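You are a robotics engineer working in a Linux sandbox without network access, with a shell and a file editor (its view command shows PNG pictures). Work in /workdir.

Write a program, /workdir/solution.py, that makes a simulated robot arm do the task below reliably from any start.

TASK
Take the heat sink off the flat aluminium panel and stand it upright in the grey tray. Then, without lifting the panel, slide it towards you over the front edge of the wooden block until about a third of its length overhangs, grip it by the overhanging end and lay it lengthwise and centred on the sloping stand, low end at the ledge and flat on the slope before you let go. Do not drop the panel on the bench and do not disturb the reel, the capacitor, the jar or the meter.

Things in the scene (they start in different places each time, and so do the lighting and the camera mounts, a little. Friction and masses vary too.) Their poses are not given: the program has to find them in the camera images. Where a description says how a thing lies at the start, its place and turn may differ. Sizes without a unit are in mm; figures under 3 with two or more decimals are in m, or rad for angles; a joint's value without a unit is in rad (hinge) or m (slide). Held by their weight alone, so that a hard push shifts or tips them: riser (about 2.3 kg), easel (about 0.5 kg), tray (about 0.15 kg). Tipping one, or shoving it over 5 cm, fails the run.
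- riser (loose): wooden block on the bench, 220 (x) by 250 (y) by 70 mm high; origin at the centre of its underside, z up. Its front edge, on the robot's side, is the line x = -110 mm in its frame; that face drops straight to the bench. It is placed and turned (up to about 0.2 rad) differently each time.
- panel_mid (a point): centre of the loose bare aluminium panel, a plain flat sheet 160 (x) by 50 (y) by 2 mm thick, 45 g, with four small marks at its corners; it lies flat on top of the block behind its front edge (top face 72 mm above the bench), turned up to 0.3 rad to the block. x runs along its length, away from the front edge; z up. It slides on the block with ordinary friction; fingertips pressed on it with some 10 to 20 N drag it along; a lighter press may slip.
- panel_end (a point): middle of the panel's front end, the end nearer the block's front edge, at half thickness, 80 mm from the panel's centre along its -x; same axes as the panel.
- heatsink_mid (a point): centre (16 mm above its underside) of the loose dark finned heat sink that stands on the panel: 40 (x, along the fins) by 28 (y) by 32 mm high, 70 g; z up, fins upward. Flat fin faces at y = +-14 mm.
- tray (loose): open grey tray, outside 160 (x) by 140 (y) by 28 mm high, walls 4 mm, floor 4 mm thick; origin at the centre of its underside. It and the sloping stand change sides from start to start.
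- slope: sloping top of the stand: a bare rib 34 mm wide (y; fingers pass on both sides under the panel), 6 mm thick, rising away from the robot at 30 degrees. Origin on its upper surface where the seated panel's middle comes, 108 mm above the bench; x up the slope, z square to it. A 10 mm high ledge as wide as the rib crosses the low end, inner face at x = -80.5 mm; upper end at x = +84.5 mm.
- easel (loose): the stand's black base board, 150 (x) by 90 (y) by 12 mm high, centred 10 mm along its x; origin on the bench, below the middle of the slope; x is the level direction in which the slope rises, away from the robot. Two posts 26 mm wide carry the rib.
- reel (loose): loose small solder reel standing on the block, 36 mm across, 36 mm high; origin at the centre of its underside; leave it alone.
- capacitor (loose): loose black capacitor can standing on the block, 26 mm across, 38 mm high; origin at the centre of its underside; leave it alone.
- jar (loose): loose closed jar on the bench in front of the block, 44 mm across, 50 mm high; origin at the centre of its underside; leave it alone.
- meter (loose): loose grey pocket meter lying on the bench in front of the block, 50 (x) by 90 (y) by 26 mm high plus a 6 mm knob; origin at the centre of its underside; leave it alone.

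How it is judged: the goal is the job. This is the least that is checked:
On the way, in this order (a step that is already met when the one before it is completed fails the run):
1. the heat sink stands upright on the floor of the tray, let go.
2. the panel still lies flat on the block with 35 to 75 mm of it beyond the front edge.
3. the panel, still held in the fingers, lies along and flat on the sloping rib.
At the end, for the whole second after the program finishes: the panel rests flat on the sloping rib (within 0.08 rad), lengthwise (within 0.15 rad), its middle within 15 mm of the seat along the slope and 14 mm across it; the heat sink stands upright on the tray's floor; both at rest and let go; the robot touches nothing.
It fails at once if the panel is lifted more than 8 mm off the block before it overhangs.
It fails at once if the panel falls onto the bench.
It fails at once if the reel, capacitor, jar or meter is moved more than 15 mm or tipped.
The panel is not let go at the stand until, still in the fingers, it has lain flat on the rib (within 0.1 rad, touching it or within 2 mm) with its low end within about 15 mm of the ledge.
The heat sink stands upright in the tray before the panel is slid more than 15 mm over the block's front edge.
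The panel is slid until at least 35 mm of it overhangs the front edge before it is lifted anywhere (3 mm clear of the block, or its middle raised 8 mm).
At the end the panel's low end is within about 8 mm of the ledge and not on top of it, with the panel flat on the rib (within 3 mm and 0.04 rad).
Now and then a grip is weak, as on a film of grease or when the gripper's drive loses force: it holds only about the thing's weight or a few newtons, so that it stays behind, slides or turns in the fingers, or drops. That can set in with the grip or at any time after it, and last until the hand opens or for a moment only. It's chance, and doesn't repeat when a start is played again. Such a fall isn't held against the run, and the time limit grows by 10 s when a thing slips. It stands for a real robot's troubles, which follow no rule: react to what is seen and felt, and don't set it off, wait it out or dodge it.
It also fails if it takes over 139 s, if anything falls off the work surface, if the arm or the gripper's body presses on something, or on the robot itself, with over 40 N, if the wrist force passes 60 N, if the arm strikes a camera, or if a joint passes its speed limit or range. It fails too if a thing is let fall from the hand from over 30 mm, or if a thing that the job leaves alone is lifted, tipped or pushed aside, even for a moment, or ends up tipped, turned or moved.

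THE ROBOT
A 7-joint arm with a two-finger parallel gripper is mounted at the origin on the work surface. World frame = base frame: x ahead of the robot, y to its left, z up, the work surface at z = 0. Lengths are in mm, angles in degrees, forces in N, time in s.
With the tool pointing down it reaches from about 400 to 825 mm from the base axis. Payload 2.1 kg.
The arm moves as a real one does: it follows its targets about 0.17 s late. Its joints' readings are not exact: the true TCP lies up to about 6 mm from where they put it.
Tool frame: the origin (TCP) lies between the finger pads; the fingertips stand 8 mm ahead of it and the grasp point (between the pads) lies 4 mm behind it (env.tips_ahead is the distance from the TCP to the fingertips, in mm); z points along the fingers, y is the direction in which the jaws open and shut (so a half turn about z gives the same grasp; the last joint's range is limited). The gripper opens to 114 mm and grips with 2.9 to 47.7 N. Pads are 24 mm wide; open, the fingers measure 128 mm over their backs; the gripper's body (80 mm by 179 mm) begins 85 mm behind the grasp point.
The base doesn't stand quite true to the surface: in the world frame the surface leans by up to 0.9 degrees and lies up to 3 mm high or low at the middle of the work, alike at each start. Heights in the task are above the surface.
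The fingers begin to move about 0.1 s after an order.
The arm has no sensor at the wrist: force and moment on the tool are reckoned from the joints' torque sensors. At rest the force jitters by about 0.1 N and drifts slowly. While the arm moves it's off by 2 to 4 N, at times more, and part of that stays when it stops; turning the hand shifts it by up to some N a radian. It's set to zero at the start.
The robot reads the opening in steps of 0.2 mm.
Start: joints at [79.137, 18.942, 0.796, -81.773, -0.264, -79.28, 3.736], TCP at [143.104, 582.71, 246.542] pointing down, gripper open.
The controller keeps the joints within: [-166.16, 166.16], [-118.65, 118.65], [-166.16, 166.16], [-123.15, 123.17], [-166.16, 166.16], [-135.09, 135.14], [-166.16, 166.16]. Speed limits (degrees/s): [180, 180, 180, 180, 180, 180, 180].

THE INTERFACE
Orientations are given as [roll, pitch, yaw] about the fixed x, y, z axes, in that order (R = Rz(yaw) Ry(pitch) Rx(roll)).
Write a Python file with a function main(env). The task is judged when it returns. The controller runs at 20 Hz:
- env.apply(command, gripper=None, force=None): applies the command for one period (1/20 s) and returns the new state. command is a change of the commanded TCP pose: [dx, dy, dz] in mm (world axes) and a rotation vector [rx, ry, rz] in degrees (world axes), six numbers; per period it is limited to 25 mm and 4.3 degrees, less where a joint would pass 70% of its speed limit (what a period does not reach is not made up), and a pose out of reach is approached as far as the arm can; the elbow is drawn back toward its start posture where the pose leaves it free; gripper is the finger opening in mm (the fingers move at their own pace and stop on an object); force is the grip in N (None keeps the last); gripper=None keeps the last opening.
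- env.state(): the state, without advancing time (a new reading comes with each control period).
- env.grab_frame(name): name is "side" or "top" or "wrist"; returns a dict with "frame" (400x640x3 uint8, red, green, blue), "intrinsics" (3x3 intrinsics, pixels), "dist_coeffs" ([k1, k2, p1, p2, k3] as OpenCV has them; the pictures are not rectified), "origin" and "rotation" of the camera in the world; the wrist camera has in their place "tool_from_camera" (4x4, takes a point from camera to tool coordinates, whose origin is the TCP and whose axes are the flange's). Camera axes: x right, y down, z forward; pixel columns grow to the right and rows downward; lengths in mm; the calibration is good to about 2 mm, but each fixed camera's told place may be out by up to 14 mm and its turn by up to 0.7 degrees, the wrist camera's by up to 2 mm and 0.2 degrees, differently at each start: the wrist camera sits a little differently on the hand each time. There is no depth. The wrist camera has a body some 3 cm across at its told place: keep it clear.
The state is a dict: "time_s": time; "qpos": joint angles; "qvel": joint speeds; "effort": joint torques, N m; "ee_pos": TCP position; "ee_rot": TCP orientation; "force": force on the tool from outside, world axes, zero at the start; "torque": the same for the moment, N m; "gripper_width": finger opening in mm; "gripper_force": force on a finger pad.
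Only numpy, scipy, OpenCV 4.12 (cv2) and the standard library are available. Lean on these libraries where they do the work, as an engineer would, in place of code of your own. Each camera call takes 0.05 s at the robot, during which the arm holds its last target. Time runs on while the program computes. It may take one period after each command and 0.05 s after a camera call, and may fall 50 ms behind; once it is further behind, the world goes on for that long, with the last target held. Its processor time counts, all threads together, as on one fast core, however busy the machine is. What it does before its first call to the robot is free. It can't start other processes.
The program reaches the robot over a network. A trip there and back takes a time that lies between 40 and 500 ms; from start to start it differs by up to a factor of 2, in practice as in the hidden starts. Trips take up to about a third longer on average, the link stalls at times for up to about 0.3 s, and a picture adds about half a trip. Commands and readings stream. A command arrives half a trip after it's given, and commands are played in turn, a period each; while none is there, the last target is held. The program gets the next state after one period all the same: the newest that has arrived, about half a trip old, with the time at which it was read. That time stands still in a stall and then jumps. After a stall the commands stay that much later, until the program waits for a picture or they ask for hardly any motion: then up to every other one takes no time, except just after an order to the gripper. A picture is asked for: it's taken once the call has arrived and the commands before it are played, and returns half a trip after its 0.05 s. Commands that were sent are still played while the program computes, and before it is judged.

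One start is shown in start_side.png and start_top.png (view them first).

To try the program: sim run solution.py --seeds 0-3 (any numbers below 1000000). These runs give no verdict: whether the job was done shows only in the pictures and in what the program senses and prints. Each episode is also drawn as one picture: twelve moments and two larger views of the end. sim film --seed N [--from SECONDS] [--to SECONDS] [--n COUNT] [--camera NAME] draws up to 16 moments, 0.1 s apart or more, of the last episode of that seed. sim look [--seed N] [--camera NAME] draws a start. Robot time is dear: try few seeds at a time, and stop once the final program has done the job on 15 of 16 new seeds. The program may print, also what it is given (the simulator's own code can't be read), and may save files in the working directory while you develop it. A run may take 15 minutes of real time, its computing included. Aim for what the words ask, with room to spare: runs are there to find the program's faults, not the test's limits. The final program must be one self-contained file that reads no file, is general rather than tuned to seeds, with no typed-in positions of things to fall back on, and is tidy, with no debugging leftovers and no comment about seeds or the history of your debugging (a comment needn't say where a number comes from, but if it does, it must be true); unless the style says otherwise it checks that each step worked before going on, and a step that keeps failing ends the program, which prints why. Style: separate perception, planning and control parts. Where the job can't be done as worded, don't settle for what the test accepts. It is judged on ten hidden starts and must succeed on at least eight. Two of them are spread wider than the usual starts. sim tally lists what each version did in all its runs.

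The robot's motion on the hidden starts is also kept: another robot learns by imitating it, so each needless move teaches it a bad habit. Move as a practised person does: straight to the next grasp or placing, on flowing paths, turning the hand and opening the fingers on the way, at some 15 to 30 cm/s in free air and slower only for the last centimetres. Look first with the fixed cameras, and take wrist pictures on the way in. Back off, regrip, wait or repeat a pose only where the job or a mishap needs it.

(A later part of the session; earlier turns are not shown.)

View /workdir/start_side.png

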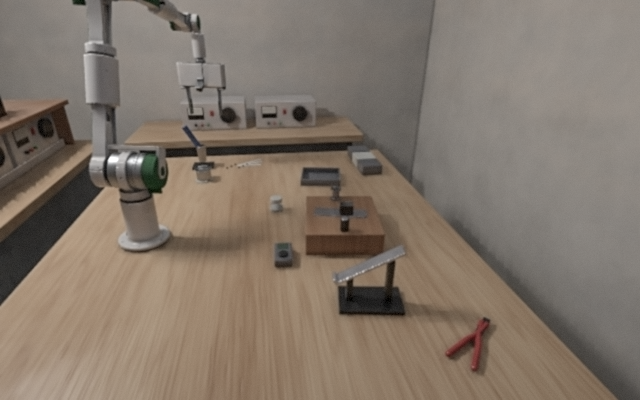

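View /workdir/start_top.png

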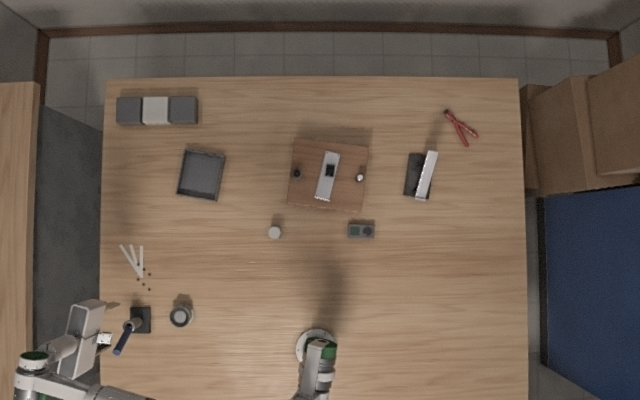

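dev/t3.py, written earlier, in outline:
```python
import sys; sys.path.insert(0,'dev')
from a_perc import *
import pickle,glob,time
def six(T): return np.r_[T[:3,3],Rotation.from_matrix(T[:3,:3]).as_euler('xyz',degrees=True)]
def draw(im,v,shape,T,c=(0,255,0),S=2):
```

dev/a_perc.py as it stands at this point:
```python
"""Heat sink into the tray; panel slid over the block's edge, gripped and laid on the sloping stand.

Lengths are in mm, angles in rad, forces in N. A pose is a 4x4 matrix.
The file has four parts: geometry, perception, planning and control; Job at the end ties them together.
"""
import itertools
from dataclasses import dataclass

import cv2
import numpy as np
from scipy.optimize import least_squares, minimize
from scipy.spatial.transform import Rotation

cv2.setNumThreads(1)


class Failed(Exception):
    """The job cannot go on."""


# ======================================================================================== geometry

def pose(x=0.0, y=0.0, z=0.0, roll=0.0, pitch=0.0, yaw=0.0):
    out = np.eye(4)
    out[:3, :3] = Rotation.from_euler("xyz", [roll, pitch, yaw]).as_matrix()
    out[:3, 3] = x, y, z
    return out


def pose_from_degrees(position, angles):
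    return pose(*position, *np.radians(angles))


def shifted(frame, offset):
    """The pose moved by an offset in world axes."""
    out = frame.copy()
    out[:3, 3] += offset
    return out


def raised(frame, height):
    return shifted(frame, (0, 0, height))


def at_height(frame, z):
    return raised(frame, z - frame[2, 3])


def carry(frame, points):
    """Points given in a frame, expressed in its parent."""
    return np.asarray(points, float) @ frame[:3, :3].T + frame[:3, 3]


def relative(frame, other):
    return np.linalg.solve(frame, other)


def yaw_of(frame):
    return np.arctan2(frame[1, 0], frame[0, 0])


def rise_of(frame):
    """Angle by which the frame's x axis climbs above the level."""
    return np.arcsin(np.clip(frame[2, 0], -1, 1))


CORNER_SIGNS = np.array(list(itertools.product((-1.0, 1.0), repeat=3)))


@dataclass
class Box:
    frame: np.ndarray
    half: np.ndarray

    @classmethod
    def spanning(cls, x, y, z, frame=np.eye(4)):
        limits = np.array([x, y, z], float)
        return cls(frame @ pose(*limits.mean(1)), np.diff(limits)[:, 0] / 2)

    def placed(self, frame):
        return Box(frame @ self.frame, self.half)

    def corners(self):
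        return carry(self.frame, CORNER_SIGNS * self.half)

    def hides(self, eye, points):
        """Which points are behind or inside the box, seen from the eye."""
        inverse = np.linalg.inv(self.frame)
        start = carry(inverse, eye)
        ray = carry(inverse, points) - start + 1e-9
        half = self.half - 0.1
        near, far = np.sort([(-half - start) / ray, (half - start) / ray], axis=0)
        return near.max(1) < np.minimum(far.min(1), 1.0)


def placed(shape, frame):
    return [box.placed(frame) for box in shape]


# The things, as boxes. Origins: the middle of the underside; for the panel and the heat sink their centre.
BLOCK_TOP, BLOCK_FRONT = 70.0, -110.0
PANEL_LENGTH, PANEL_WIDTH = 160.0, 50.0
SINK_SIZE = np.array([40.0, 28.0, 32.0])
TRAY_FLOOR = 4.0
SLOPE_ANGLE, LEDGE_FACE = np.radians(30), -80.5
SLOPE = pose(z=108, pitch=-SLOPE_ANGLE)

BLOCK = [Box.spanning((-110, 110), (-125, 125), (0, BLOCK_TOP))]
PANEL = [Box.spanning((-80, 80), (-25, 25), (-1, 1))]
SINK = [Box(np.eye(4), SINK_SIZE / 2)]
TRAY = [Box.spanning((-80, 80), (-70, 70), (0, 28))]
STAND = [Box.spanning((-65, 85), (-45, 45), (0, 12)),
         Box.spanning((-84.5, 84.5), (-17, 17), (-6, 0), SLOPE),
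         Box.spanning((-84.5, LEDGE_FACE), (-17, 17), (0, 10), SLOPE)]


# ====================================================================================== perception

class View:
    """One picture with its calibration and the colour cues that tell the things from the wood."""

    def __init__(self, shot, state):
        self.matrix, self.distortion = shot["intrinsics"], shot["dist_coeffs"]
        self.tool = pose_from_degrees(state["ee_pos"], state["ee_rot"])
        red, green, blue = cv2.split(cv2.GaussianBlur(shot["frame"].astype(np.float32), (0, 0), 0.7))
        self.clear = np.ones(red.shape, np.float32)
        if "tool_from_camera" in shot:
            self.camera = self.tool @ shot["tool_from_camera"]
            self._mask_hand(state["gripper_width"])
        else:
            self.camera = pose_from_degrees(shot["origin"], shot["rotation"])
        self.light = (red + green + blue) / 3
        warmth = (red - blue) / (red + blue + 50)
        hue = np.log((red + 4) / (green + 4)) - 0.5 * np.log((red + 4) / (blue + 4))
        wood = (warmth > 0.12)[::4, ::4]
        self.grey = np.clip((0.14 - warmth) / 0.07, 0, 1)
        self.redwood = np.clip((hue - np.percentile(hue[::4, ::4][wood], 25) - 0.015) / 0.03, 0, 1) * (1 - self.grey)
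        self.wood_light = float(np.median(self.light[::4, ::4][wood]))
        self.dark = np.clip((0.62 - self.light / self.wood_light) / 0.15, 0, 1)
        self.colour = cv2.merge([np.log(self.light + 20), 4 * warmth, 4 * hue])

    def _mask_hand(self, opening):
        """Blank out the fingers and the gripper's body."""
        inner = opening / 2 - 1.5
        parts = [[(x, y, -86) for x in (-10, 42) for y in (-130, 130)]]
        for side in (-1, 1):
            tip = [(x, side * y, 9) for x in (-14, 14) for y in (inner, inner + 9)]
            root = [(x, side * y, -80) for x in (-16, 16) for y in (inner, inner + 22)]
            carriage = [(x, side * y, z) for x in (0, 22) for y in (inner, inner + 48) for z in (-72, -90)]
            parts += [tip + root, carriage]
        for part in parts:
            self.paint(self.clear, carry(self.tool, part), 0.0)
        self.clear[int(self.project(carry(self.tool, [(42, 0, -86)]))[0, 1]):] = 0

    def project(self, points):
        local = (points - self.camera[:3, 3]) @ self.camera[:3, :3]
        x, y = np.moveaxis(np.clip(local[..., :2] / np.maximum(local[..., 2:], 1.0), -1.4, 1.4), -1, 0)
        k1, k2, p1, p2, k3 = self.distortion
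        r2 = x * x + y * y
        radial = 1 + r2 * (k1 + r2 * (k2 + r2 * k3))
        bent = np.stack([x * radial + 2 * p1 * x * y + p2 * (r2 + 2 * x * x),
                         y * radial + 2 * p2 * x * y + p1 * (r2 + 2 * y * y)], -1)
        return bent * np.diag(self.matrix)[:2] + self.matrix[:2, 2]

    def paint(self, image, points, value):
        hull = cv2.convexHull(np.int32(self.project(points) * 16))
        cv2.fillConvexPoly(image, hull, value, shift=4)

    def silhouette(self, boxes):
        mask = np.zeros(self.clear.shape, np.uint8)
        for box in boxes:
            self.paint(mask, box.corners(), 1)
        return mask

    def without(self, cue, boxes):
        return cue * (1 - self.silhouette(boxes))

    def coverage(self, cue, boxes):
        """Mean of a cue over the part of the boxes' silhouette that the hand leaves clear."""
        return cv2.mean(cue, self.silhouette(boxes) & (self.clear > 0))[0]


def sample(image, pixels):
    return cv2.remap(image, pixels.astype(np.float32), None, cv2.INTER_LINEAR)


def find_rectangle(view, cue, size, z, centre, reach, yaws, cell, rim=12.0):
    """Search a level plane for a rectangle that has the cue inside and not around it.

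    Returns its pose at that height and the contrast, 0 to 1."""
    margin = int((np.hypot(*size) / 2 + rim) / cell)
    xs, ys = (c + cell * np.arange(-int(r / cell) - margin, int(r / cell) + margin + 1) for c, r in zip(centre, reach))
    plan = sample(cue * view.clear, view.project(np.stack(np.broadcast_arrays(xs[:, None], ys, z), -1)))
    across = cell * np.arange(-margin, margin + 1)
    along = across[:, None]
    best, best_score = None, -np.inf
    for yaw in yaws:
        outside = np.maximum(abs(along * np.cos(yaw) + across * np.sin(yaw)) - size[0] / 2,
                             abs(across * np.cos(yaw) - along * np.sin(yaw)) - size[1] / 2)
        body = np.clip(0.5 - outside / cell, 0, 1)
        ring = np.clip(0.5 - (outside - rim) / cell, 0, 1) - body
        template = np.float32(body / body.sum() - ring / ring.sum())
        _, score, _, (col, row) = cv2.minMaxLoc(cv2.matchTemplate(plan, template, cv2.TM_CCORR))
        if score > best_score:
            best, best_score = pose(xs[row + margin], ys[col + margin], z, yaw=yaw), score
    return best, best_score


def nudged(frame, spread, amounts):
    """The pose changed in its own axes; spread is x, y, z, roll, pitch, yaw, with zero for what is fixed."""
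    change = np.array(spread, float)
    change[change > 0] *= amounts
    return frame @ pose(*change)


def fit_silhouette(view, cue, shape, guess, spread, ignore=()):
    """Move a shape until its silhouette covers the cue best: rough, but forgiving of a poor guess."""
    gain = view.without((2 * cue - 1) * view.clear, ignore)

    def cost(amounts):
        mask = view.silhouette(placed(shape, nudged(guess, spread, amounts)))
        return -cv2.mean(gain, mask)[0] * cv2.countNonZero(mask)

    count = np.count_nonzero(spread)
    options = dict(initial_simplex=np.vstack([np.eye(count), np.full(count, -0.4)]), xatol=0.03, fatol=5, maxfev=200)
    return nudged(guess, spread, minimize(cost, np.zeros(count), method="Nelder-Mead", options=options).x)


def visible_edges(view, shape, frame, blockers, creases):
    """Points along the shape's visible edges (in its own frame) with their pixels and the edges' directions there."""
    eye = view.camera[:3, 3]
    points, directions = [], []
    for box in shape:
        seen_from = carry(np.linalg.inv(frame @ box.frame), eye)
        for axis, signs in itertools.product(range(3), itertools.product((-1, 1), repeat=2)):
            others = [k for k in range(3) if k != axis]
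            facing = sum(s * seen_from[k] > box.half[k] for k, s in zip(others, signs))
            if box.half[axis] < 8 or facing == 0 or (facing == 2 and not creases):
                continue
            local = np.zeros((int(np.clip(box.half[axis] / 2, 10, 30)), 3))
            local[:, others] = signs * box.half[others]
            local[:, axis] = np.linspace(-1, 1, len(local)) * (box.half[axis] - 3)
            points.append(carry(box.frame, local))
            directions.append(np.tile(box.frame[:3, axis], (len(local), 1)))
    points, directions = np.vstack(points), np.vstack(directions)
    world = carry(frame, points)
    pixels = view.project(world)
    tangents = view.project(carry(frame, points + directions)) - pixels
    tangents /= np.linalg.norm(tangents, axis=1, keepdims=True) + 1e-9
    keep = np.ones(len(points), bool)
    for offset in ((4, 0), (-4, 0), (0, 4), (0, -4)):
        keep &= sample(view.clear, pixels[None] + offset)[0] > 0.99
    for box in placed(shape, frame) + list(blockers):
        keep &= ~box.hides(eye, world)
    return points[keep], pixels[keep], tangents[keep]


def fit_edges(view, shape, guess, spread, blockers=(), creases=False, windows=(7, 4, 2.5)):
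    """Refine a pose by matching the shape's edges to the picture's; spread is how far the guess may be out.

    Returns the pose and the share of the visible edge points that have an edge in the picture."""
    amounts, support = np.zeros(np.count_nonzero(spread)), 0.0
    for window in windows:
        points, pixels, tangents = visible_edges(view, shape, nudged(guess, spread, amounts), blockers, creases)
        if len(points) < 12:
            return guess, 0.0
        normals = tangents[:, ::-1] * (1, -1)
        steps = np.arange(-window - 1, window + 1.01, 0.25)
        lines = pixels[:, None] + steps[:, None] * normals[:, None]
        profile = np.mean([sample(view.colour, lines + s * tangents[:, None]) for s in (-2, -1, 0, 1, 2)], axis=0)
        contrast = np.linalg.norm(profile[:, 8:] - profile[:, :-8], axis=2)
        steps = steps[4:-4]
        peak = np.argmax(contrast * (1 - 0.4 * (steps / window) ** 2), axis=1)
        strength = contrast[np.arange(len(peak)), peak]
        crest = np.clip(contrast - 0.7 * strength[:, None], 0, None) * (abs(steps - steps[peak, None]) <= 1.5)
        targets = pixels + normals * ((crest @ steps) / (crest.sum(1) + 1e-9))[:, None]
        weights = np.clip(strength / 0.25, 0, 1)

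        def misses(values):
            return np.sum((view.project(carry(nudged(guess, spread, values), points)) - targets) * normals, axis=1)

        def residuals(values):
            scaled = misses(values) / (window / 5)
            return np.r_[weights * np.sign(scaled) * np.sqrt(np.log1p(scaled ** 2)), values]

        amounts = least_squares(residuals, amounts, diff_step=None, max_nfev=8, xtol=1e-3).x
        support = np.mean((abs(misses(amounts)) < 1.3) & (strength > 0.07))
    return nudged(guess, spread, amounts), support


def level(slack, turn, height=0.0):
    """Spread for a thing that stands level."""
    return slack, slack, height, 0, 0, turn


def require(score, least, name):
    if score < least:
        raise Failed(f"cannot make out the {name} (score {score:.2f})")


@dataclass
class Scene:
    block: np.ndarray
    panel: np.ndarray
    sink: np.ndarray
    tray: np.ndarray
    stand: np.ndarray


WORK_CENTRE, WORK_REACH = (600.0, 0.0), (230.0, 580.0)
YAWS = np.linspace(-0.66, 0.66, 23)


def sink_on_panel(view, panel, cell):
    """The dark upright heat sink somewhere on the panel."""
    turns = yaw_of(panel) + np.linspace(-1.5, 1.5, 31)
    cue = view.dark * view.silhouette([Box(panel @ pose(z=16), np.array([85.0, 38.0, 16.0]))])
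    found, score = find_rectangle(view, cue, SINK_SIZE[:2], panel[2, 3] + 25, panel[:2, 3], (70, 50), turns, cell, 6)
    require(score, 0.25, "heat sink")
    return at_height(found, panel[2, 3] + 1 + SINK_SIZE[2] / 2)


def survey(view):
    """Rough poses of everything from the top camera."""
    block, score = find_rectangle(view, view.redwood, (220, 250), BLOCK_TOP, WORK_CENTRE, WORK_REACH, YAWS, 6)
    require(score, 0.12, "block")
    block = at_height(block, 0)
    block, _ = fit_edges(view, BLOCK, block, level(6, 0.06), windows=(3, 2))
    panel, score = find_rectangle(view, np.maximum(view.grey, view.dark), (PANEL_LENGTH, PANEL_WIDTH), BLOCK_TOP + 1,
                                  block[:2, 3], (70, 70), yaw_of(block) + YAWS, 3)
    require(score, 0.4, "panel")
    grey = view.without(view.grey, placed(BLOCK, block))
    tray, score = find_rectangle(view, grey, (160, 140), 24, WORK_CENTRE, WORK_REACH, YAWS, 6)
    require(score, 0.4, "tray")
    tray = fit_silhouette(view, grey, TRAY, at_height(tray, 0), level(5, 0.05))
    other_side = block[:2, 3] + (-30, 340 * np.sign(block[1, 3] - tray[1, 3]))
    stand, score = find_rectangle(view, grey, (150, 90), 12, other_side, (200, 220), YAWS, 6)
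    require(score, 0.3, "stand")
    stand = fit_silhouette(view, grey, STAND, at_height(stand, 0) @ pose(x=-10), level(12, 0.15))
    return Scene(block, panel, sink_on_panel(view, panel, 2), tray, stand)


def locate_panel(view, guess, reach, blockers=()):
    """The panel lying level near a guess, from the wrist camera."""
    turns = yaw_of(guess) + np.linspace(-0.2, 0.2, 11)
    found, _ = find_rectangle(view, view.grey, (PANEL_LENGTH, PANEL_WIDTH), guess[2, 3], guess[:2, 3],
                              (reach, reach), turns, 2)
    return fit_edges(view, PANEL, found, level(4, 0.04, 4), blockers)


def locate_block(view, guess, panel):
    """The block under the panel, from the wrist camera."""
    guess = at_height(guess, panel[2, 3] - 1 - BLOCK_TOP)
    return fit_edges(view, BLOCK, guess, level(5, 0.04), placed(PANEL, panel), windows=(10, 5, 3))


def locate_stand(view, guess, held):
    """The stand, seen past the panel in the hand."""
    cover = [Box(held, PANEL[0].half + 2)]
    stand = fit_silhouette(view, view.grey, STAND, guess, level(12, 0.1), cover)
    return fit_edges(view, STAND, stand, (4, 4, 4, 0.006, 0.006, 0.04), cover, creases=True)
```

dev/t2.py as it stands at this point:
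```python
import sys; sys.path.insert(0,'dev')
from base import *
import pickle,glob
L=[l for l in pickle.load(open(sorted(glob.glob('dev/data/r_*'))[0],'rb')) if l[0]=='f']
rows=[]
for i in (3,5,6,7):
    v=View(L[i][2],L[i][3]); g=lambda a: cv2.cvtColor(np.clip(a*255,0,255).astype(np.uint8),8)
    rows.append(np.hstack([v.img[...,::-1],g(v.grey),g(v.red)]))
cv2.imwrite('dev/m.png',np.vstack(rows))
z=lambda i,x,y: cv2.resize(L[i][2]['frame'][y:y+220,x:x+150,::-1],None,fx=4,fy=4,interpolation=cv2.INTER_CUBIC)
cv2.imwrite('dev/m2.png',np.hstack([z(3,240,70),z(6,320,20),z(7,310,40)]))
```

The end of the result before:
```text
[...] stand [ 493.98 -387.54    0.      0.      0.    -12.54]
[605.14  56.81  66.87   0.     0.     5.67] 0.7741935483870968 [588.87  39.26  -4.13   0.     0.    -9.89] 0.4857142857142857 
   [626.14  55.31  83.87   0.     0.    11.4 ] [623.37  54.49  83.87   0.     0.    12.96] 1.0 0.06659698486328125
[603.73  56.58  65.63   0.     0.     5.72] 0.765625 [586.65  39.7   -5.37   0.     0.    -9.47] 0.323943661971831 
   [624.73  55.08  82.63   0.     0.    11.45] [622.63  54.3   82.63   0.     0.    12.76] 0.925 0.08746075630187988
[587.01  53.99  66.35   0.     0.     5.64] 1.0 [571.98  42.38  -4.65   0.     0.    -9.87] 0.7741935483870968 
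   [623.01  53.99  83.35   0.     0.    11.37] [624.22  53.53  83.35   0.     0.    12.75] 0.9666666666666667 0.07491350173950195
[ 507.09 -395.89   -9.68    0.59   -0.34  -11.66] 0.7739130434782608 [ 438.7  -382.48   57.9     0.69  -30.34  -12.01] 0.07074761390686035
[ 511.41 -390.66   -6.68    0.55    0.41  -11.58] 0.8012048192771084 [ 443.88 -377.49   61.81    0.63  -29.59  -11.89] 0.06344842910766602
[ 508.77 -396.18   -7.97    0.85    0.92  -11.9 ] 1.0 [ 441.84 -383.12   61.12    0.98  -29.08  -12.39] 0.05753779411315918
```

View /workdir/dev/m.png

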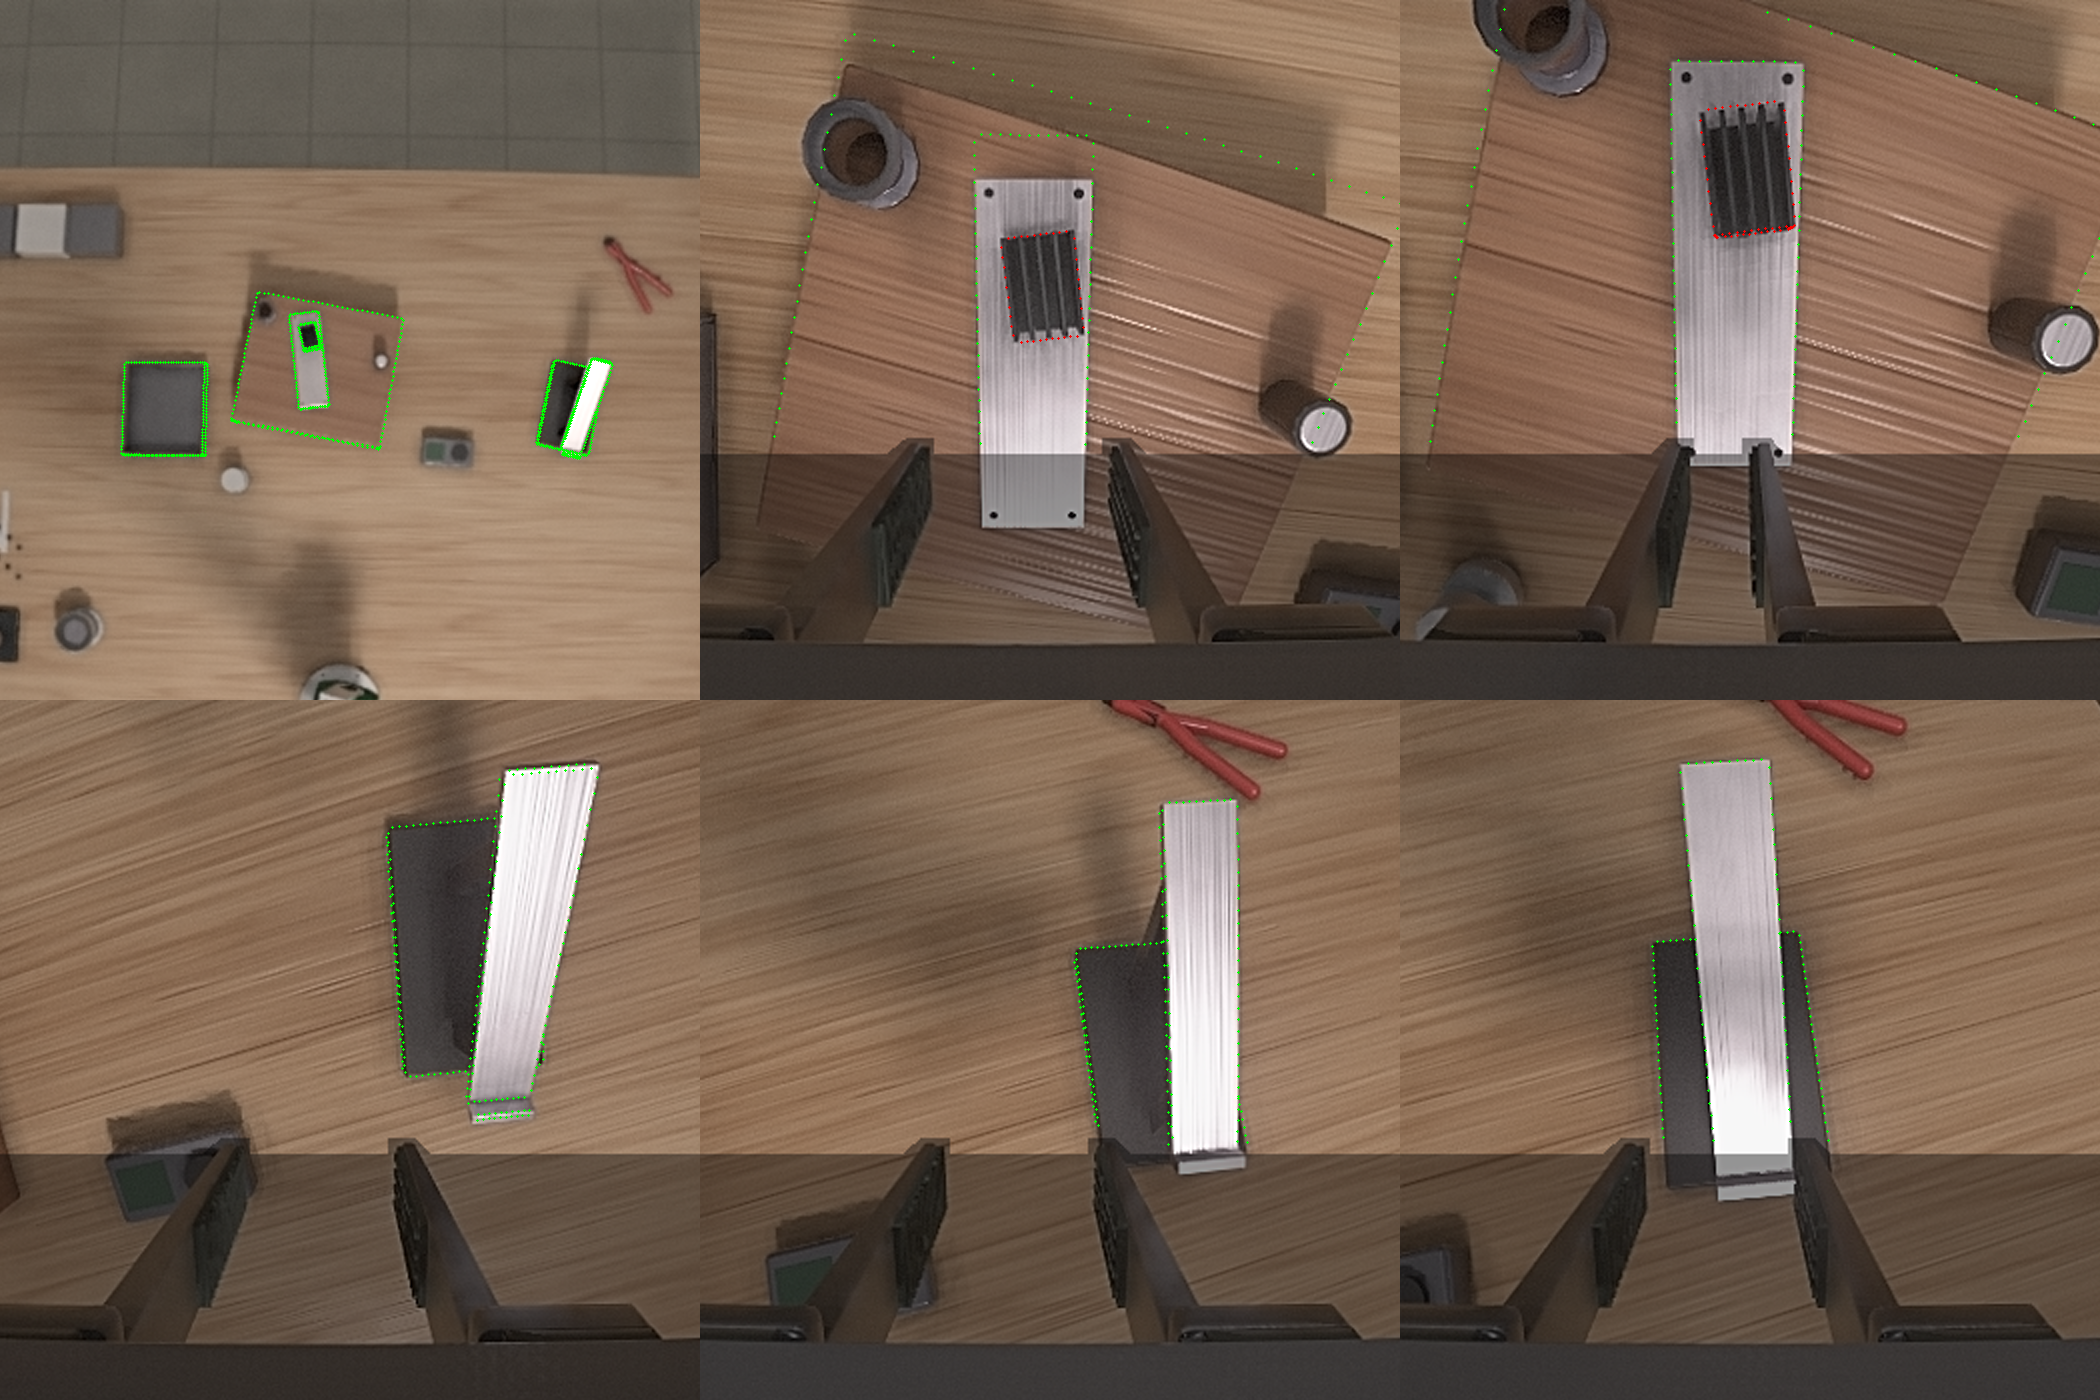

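```bash
cd /workdir; python3 - <<'E'
s=open('dev/a_perc.py').read()
a=s.index("        inner = opening / 2 - 1.5"); b=s.index("    def project")
s=s[:a]+'''        inner = opening / 2 - 1.5
        for side in (-1, 1):
            tip = [(x, side * y, 9) for x in (-14, 14) for y in (inner, inner + 9)]
            root = [(x, side * y, -70) for x in (-14, 14) for y in (inner + 4, inner + 20)]
            carriage = [(x, side * y, z) for x in (0, 14) for y in (inner + 4, inner + 52) for z in (-76, -90)]
            for part in (tip + root, carriage):
                self.paint(self.clear, carry(self.tool, part), 0.0)
        body_row = self.project(carry(self.tool, (15, 0, -89)))[1]
        self.clear[int(body_row):] = 0

'''+s[b:]
s=s.replace("plan = sample(cue * view.clear, view","plan = sample(0.5 + (cue - 0.5) * view.clear, view")
open('dev/a_perc.py','w').write(s)
E
python3 dev/t3.py
```

View /workdir/dev/m.png

```text
0.09014153480529785
block [561.14  47.19   0.     0.     0.   -10.36]
panel [576.14  62.19  71.     0.     0.     6.83]
sink [612.14  60.19  88.     0.     0.    12.56]
tray [496.71 315.38   0.     0.     0.    -0.08]
stand [ 493.98 -387.54    0.      0.      0.    -12.54]
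[587.12  55.    69.46   0.     0.     5.66] 1.0 [572.56  41.73  -1.54   0.     0.   -10.68] 0.5913978494623656 
   [626.12  55.    86.46   0.     0.    11.39] [623.35  54.49  86.46   0.     0.    13.08] 0.95 0.07501626014709473
[586.    54.8   68.07   0.     0.     5.72] 1.0 [571.35  41.77  -2.93   0.     0.   -10.6 ] 0.5 
   [623.5   54.8   85.07   0.     0.    11.44] [622.54  54.27  85.07   0.     0.    12.69] 0.9 0.0679931640625
[586.79  53.97  66.97   0.     0.     5.63] 1.0 [571.69  42.57  -4.03   0.     0.    -9.77] 0.5119047619047619 
   [624.29  53.97  83.97   0.     0.    11.36] [624.23  53.54  83.97   0.     0.    12.73] 0.9 0.06928300857543945
[ 507.1  -395.89   -9.65    0.59   -0.35  -11.66] 0.7739130434782608 [ 438.7  -382.48   57.92    0.68  -30.35  -12.  ] 0.05138993263244629
[ 510.41 -389.69   -4.95    0.53    0.05  -11.47] 0.7163461538461539 [ 442.44 -376.54   63.11    0.61  -29.95  -11.77] 0.05775880813598633
[ 508.09 -396.05   -7.17    0.82    0.66  -11.88] 0.9470588235294117 [ 440.86 -382.9    61.61    0.94  -29.34  -12.35] 0.05540275573730469
```

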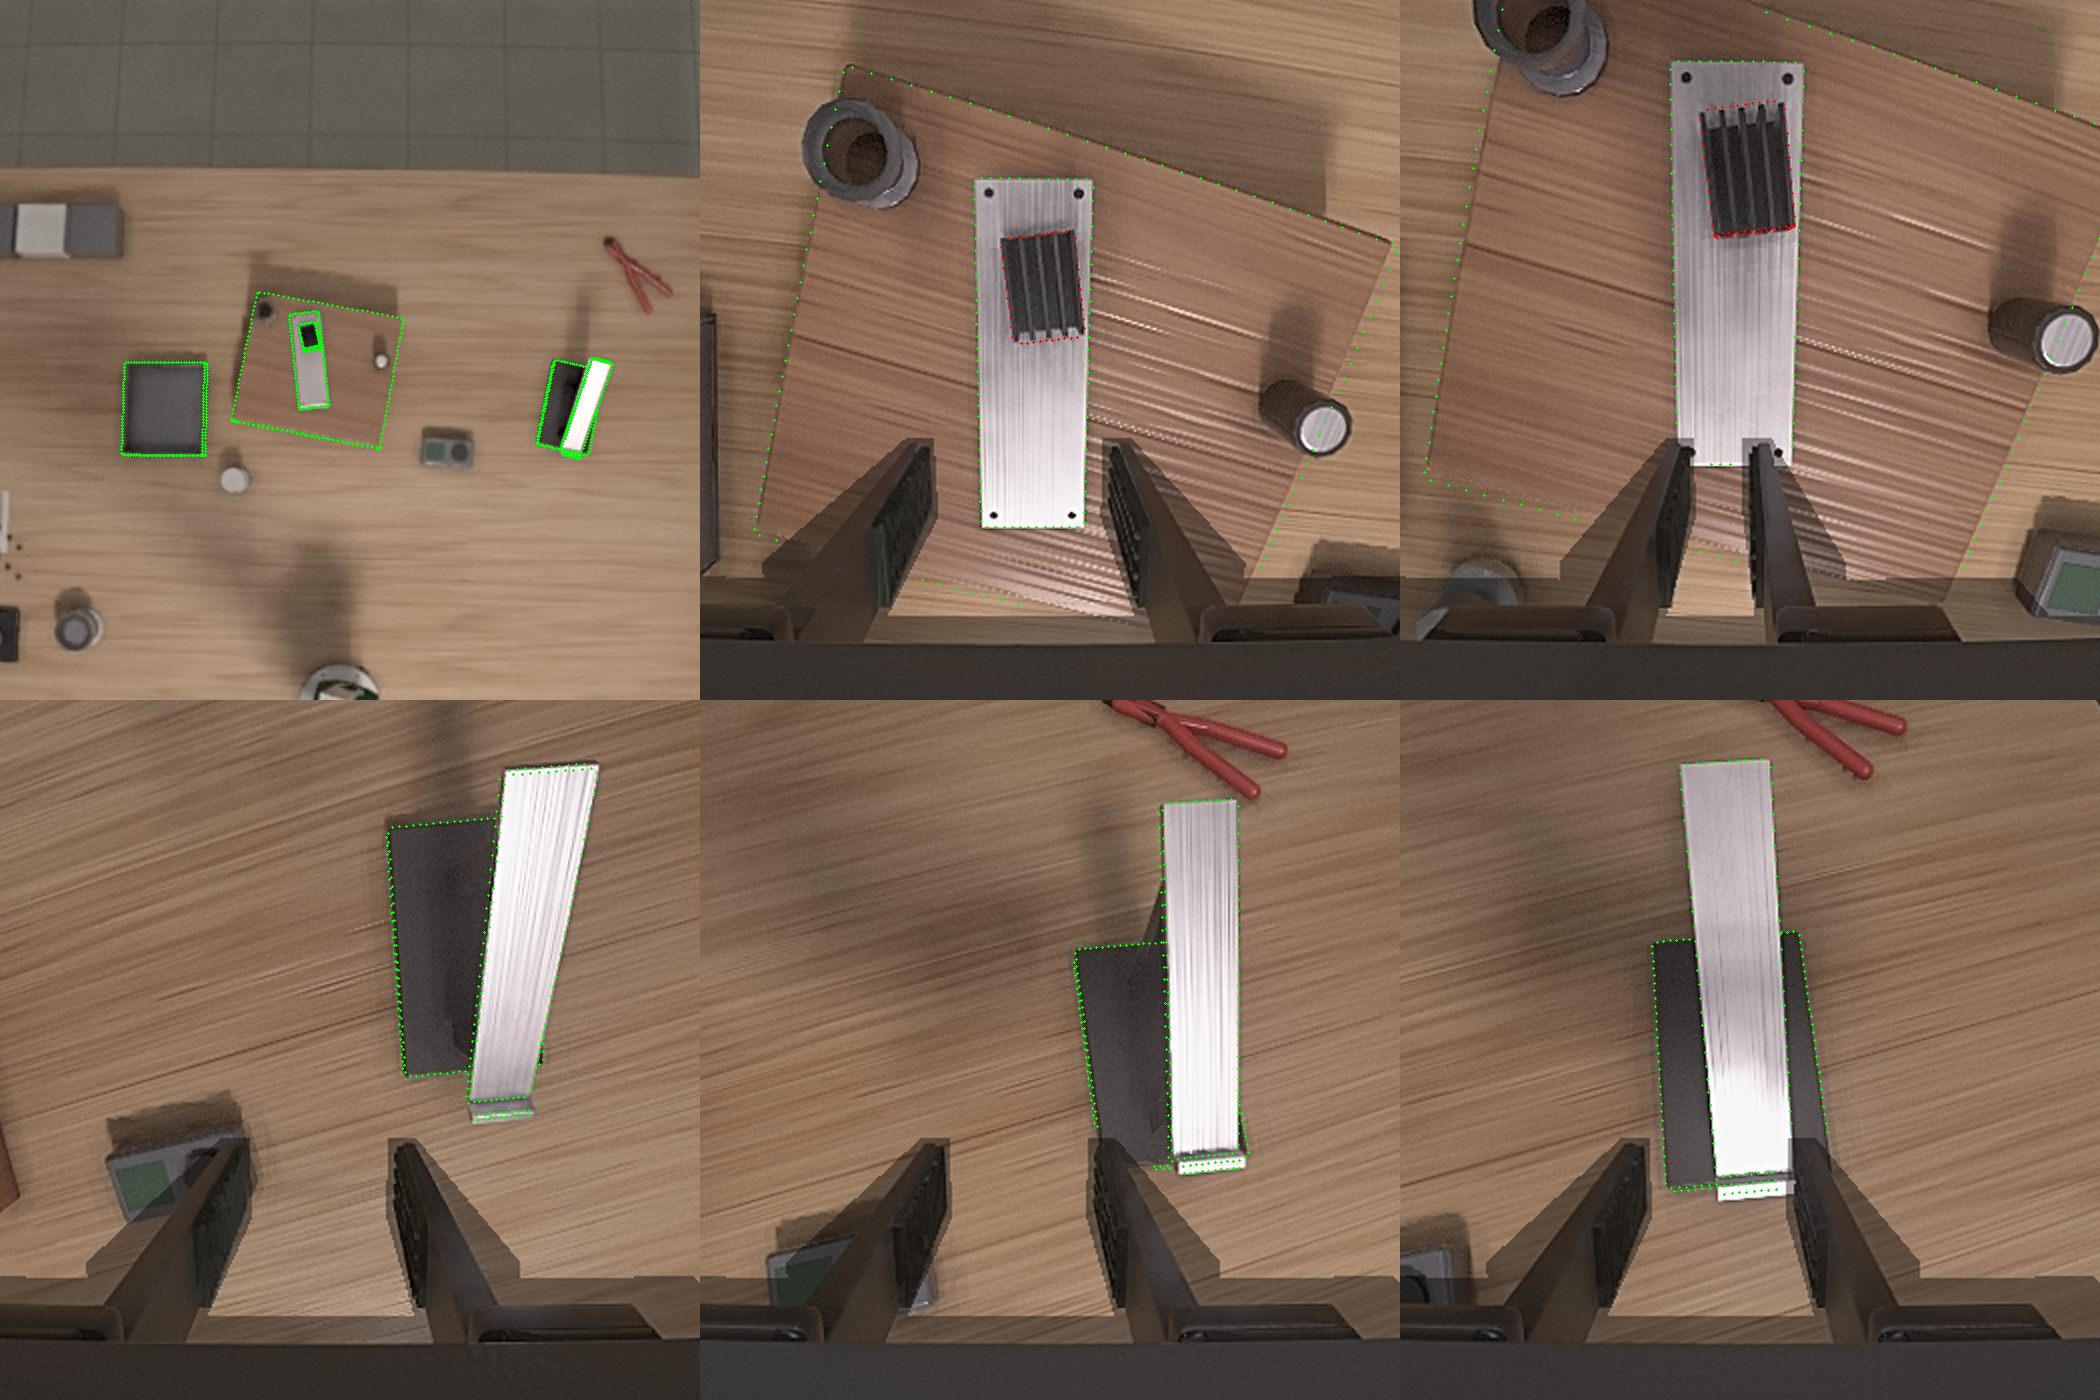

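```bash
cd /workdir; sed -i 's/(-84.5, 84.5), (-17/(-86.5, 84.5), (-17/; s/(-84.5, LEDGE_FACE)/(-86.5, LEDGE_FACE)/' dev/a_perc.py; cat > dev/t4.py <<'E'
import sys; sys.path.insert(0,'dev')
from t3 import *
L=[l for l in pickle.load(open(sorted(glob.glob('dev/data/r_*'))[0],'rb')) if l[0]=='f']
P0=pose(586.5,54.5,68.5,yaw=.099); B0=pose(572,42,-3,yaw=-.18); S0=pose(508,-394,-6,yaw=-.205)
for fs,dk in ((1,0),(1.01,0),(.99,0),(1,-.02),(1,-0.04)):
  print(fs,dk)
  for i in (2,3,4,5,6,7,8):
    sh=dict(L[i][2]); sh['intrinsics']=sh['intrinsics'].copy(); sh['intrinsics'][[0,1],[0,1]]*=fs; sh['dist_coeffs']=sh['dist_coeffs']+[dk,0,0,0,0]
    v=View(sh,L[i][3]); sp=(6,6,10,.03,.03,.05)
    if i<6:
        p,s=fit_edges(v,PANEL,P0,(6,6,10,0,0,.05),windows=(6,4,2,2)); b,s2=fit_edges(v,BLOCK,B0,sp,windows=(6,4,2,2)); print(i,six(p),round(s,2),six(b@pose(z=70)),round(s2,2),L[i][3]['qvel'].round(1))
    else:
        p,s=fit_edges(v,STAND,S0,sp,creases=True,windows=(8,4,2,2)); print(i,six(p@pose(z=108)),round(s,2),L[i][3]['qvel'].round(1))
v=View(L[3][2],L[3][3]); b,_=fit_edges(v,BLOCK,B0,sp); im=cv2.resize(L[3][2]['frame'][...,::-1],None,fx=4,fy=4,interpolation=cv2.INTER_CUBIC); draw(im,v,BLOCK,b,S=4)
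v=View(L[7][2],L[7][3]); b,_=fit_edges(v,STAND,S0,sp,creases=True,windows=(8,4,2,2)); im2=cv2.resize(L[7][2]['frame'][...,::-1],None,fx=4,fy=4,interpolation=cv2.INTER_CUBIC); draw(im2,v,STAND,b,S=4)
cv2.imwrite('dev/m.png',np.hstack([im[100:1300,680:2050],im2[:1200,1250:1800]]))
E
python3 dev/t4.py
```

View /workdir/dev/m.png

```text
1 0
2 [587.13  54.99  69.46   0.     0.     5.66] 1.0 [572.64  41.03  64.24   2.25  -1.35 -10.43] 0.81 [-0.6 -0.7  0.9 -0.2 -0.7 -0.1  0.4]
3 [586.    54.8   68.04   0.     0.     5.72] 1.0 [572.11  42.2   63.77   0.8    0.17 -10.53] 0.82 [-0.7 -0.2  0.5 -0.  -0.5  0.1  0.3]
4 [586.9   53.98  66.66   0.     0.     5.63] 1.0 [572.77  41.36  63.84   0.78   0.04 -10.48] 0.82 [-0.7 -0.1  0.4 -0.3  0.1 -0.4  0.2]
5 [586.06  54.33  66.61   0.     0.     5.7 ] 0.98 [573.03  45.03  63.48  -1.6    0.15 -10.37] 0.91 [-0.1 -0.1 -0.2 -0.  -0.2 -0.1  0. ]
6 [ 506.16 -396.76   98.53    0.55   -0.36  -11.67] 0.83 [ 0.3  0.   0.7  0.1 -0.4 -0.   0. ]
7 [ 512.55 -392.25  100.71    0.65    0.58  -11.6 ] 0.84 [ 0.2  0.4 -0.5 -0.3 -0.4  1.6 -0.1]
8 [ 509.02 -397.84  100.89    0.85    0.76  -11.86] 1.0 [-0.3 -0.1  0.1  0.1  0.2 -0.1 -0.1]
1.01 0
2 [586.45  54.9   66.58   0.     0.     5.67] 1.0 [571.89  40.75  61.44   2.51  -1.43 -10.42] 0.8 [-0.6 -0.7  0.9 -0.2 -0.7 -0.1  0.4]
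3 [585.43  54.72  65.57   0.     0.     5.72] 1.0 [571.48  42.01  61.16   0.94   0.05 -10.52] 0.8 [-0.7 -0.2  0.5 -0.  -0.5  0.1  0.3]
4 [586.4   53.92  64.44   0.     0.     5.63] 1.0 [572.2   41.2   61.5    0.9   -0.07 -10.47] 0.82 [-0.7 -0.1  0.4 -0.3  0.1 -0.4  0.2]
5 [585.67  54.28  64.9    0.     0.     5.69] 0.98 [572.6   44.78  61.6   -1.45   0.05 -10.36] 0.91 [-0.1 -0.1 -0.2 -0.  -0.2 -0.1  0. ]
6 [ 505.71 -396.74   95.82    0.69   -0.11  -11.81] 0.83 [ 0.3  0.   0.7  0.1 -0.4 -0.   0. ]
7 [ 513.33 -392.48   98.17    0.7     0.76  -11.65] 0.83 [ 0.2  0.4 -0.5 -0.3 -0.4  1.6 -0.1]
8 [ 509.88 -398.11   98.61    0.83    1.    -11.86] 0.98 [-0.3 -0.1  0.1  0.1  0.2 -0.1 -0.1]
0.99 0
2 [587.81  55.08  72.33   0.     0.     5.66] 1.0 [573.34  41.18  67.14   2.13  -1.28 -10.42] 0.79 [-0.6 -0.7  0.9 -0.2 -0.7 -0.1  0.4]
3 [586.58  54.88  70.52   0.     0.     5.72] 1.0 [572.75  42.42  66.34   0.62   0.29 -10.54] 0.81 [-0.7 -0.2  0.5 -0.  -0.5  0.1  0.3]
4 [587.39  54.05  68.88   0.     0.     5.63] 1.0 [573.35  41.58  66.17   0.61   0.14 -10.49] 0.82 [-0.7 -0.1  0.4 -0.3  0.1 -0.4  0.2]
5 [586.44  54.38  68.31   0.     0.     5.7 ] 0.98 [573.38  45.54  65.34  -1.9    0.25 -10.39] 0.91 [-0.1 -0.1 -0.2 -0.  -0.2 -0.1  0. ]
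6 [ 507.59 -396.84  102.24    0.43   -0.01  -11.76] 0.82 [ 0.3  0.   0.7  0.1 -0.4 -0.   0. ]
7 [ 511.78 -392.04  103.21    0.58    0.38  -11.52] 0.85 [ 0.2  0.4 -0.5 -0.3 -0.4  1.6 -0.1]
8 [ 508.14 -397.57  103.2     0.86    0.52  -11.86] 0.99 [-0.3 -0.1  0.1  0.1  0.2 -0.1 -0.1]
1 -0.02
2 [587.27  55.01  69.84   0.     0.     5.66] 1.0 [572.82  40.97  65.45   2.25  -1.55 -10.4 ] 0.84 [-0.6 -0.7  0.9 -0.2 -0.7 -0.1  0.4]
3 [586.21  54.82  68.55   0.     0.     5.73] 1.0 [572.42  42.78  65.23   0.38  -0.12 -10.53] 0.81 [-0.7 -0.2  0.5 -0.  -0.5  0.1  0.3]
4 [587.68  54.07  67.1    0.     0.     5.64] 0.96 [573.3   42.61  65.43  -0.22  -0.46 -10.52] 0.87 [-0.7 -0.1  0.4 -0.3  0.1 -0.4  0.2]
5 [586.23  54.37  67.05   0.     0.     5.71] 0.98 [573.48  45.5   65.7   -1.78  -0.5  -10.52] 0.93 [-0.1 -0.1 -0.2 -0.  -0.2 -0.1  0. ]
6 [ 506.8  -396.73  100.4     0.54   -0.32  -11.86] 0.84 [ 0.3  0.   0.7  0.1 -0.4 -0.   0. ]
7 [ 512.36 -391.97  102.41    1.21    0.81  -11.53] 0.84 [ 0.2  0.4 -0.5 -0.3 -0.4  1.6 -0.1]
8 [ 509.16 -397.86  101.91    0.83    0.96  -11.86] 0.97 [-0.3 -0.1  0.1  0.1  0.2 -0.1 -0.1]
1 -0.04
2 [587.42  55.02  70.24   0.     0.     5.66] 1.0 [573.1   41.16  66.47   1.92  -1.7  -10.37] 0.87 [-0.6 -0.7  0.9 -0.2 -0.7 -0.1  0.4]
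3 [586.43  54.84  69.08   0.     0.     5.73] 1.0 [572.69  43.21  66.82   0.12  -0.41 -10.5 ] 0.78 [-0.7 -0.2  0.5 -0.  -0.5  0.1  0.3]
4 [588.49  54.16  67.57   0.     0.     5.64] 0.96 [573.79  43.69  67.23  -1.05  -0.93 -10.52] 0.85 [-0.7 -0.1  0.4 -0.3  0.1 -0.4  0.2]
5 [585.8   54.37  66.64   0.     0.     5.86] 0.95 [574.03  48.03  67.91  -3.36  -1.08 -10.58] 0.8 [-0.1 -0.1 -0.2 -0.  -0.2 -0.1  0. ]
6 [ 507.5  -396.7   102.32    0.54   -0.23  -12.04] 0.86 [ 0.3  0.   0.7  0.1 -0.4 -0.   0. ]
7 [ 512.24 -391.71  103.99    0.87    1.06  -12.  ] 0.83 [ 0.2  0.4 -0.5 -0.3 -0.4  1.6 -0.1]
8 [ 508.44 -397.73   99.76    0.86    0.11  -11.89] 0.94 [-0.3 -0.1  0.1  0.1  0.2 -0.1 -0.1]
```

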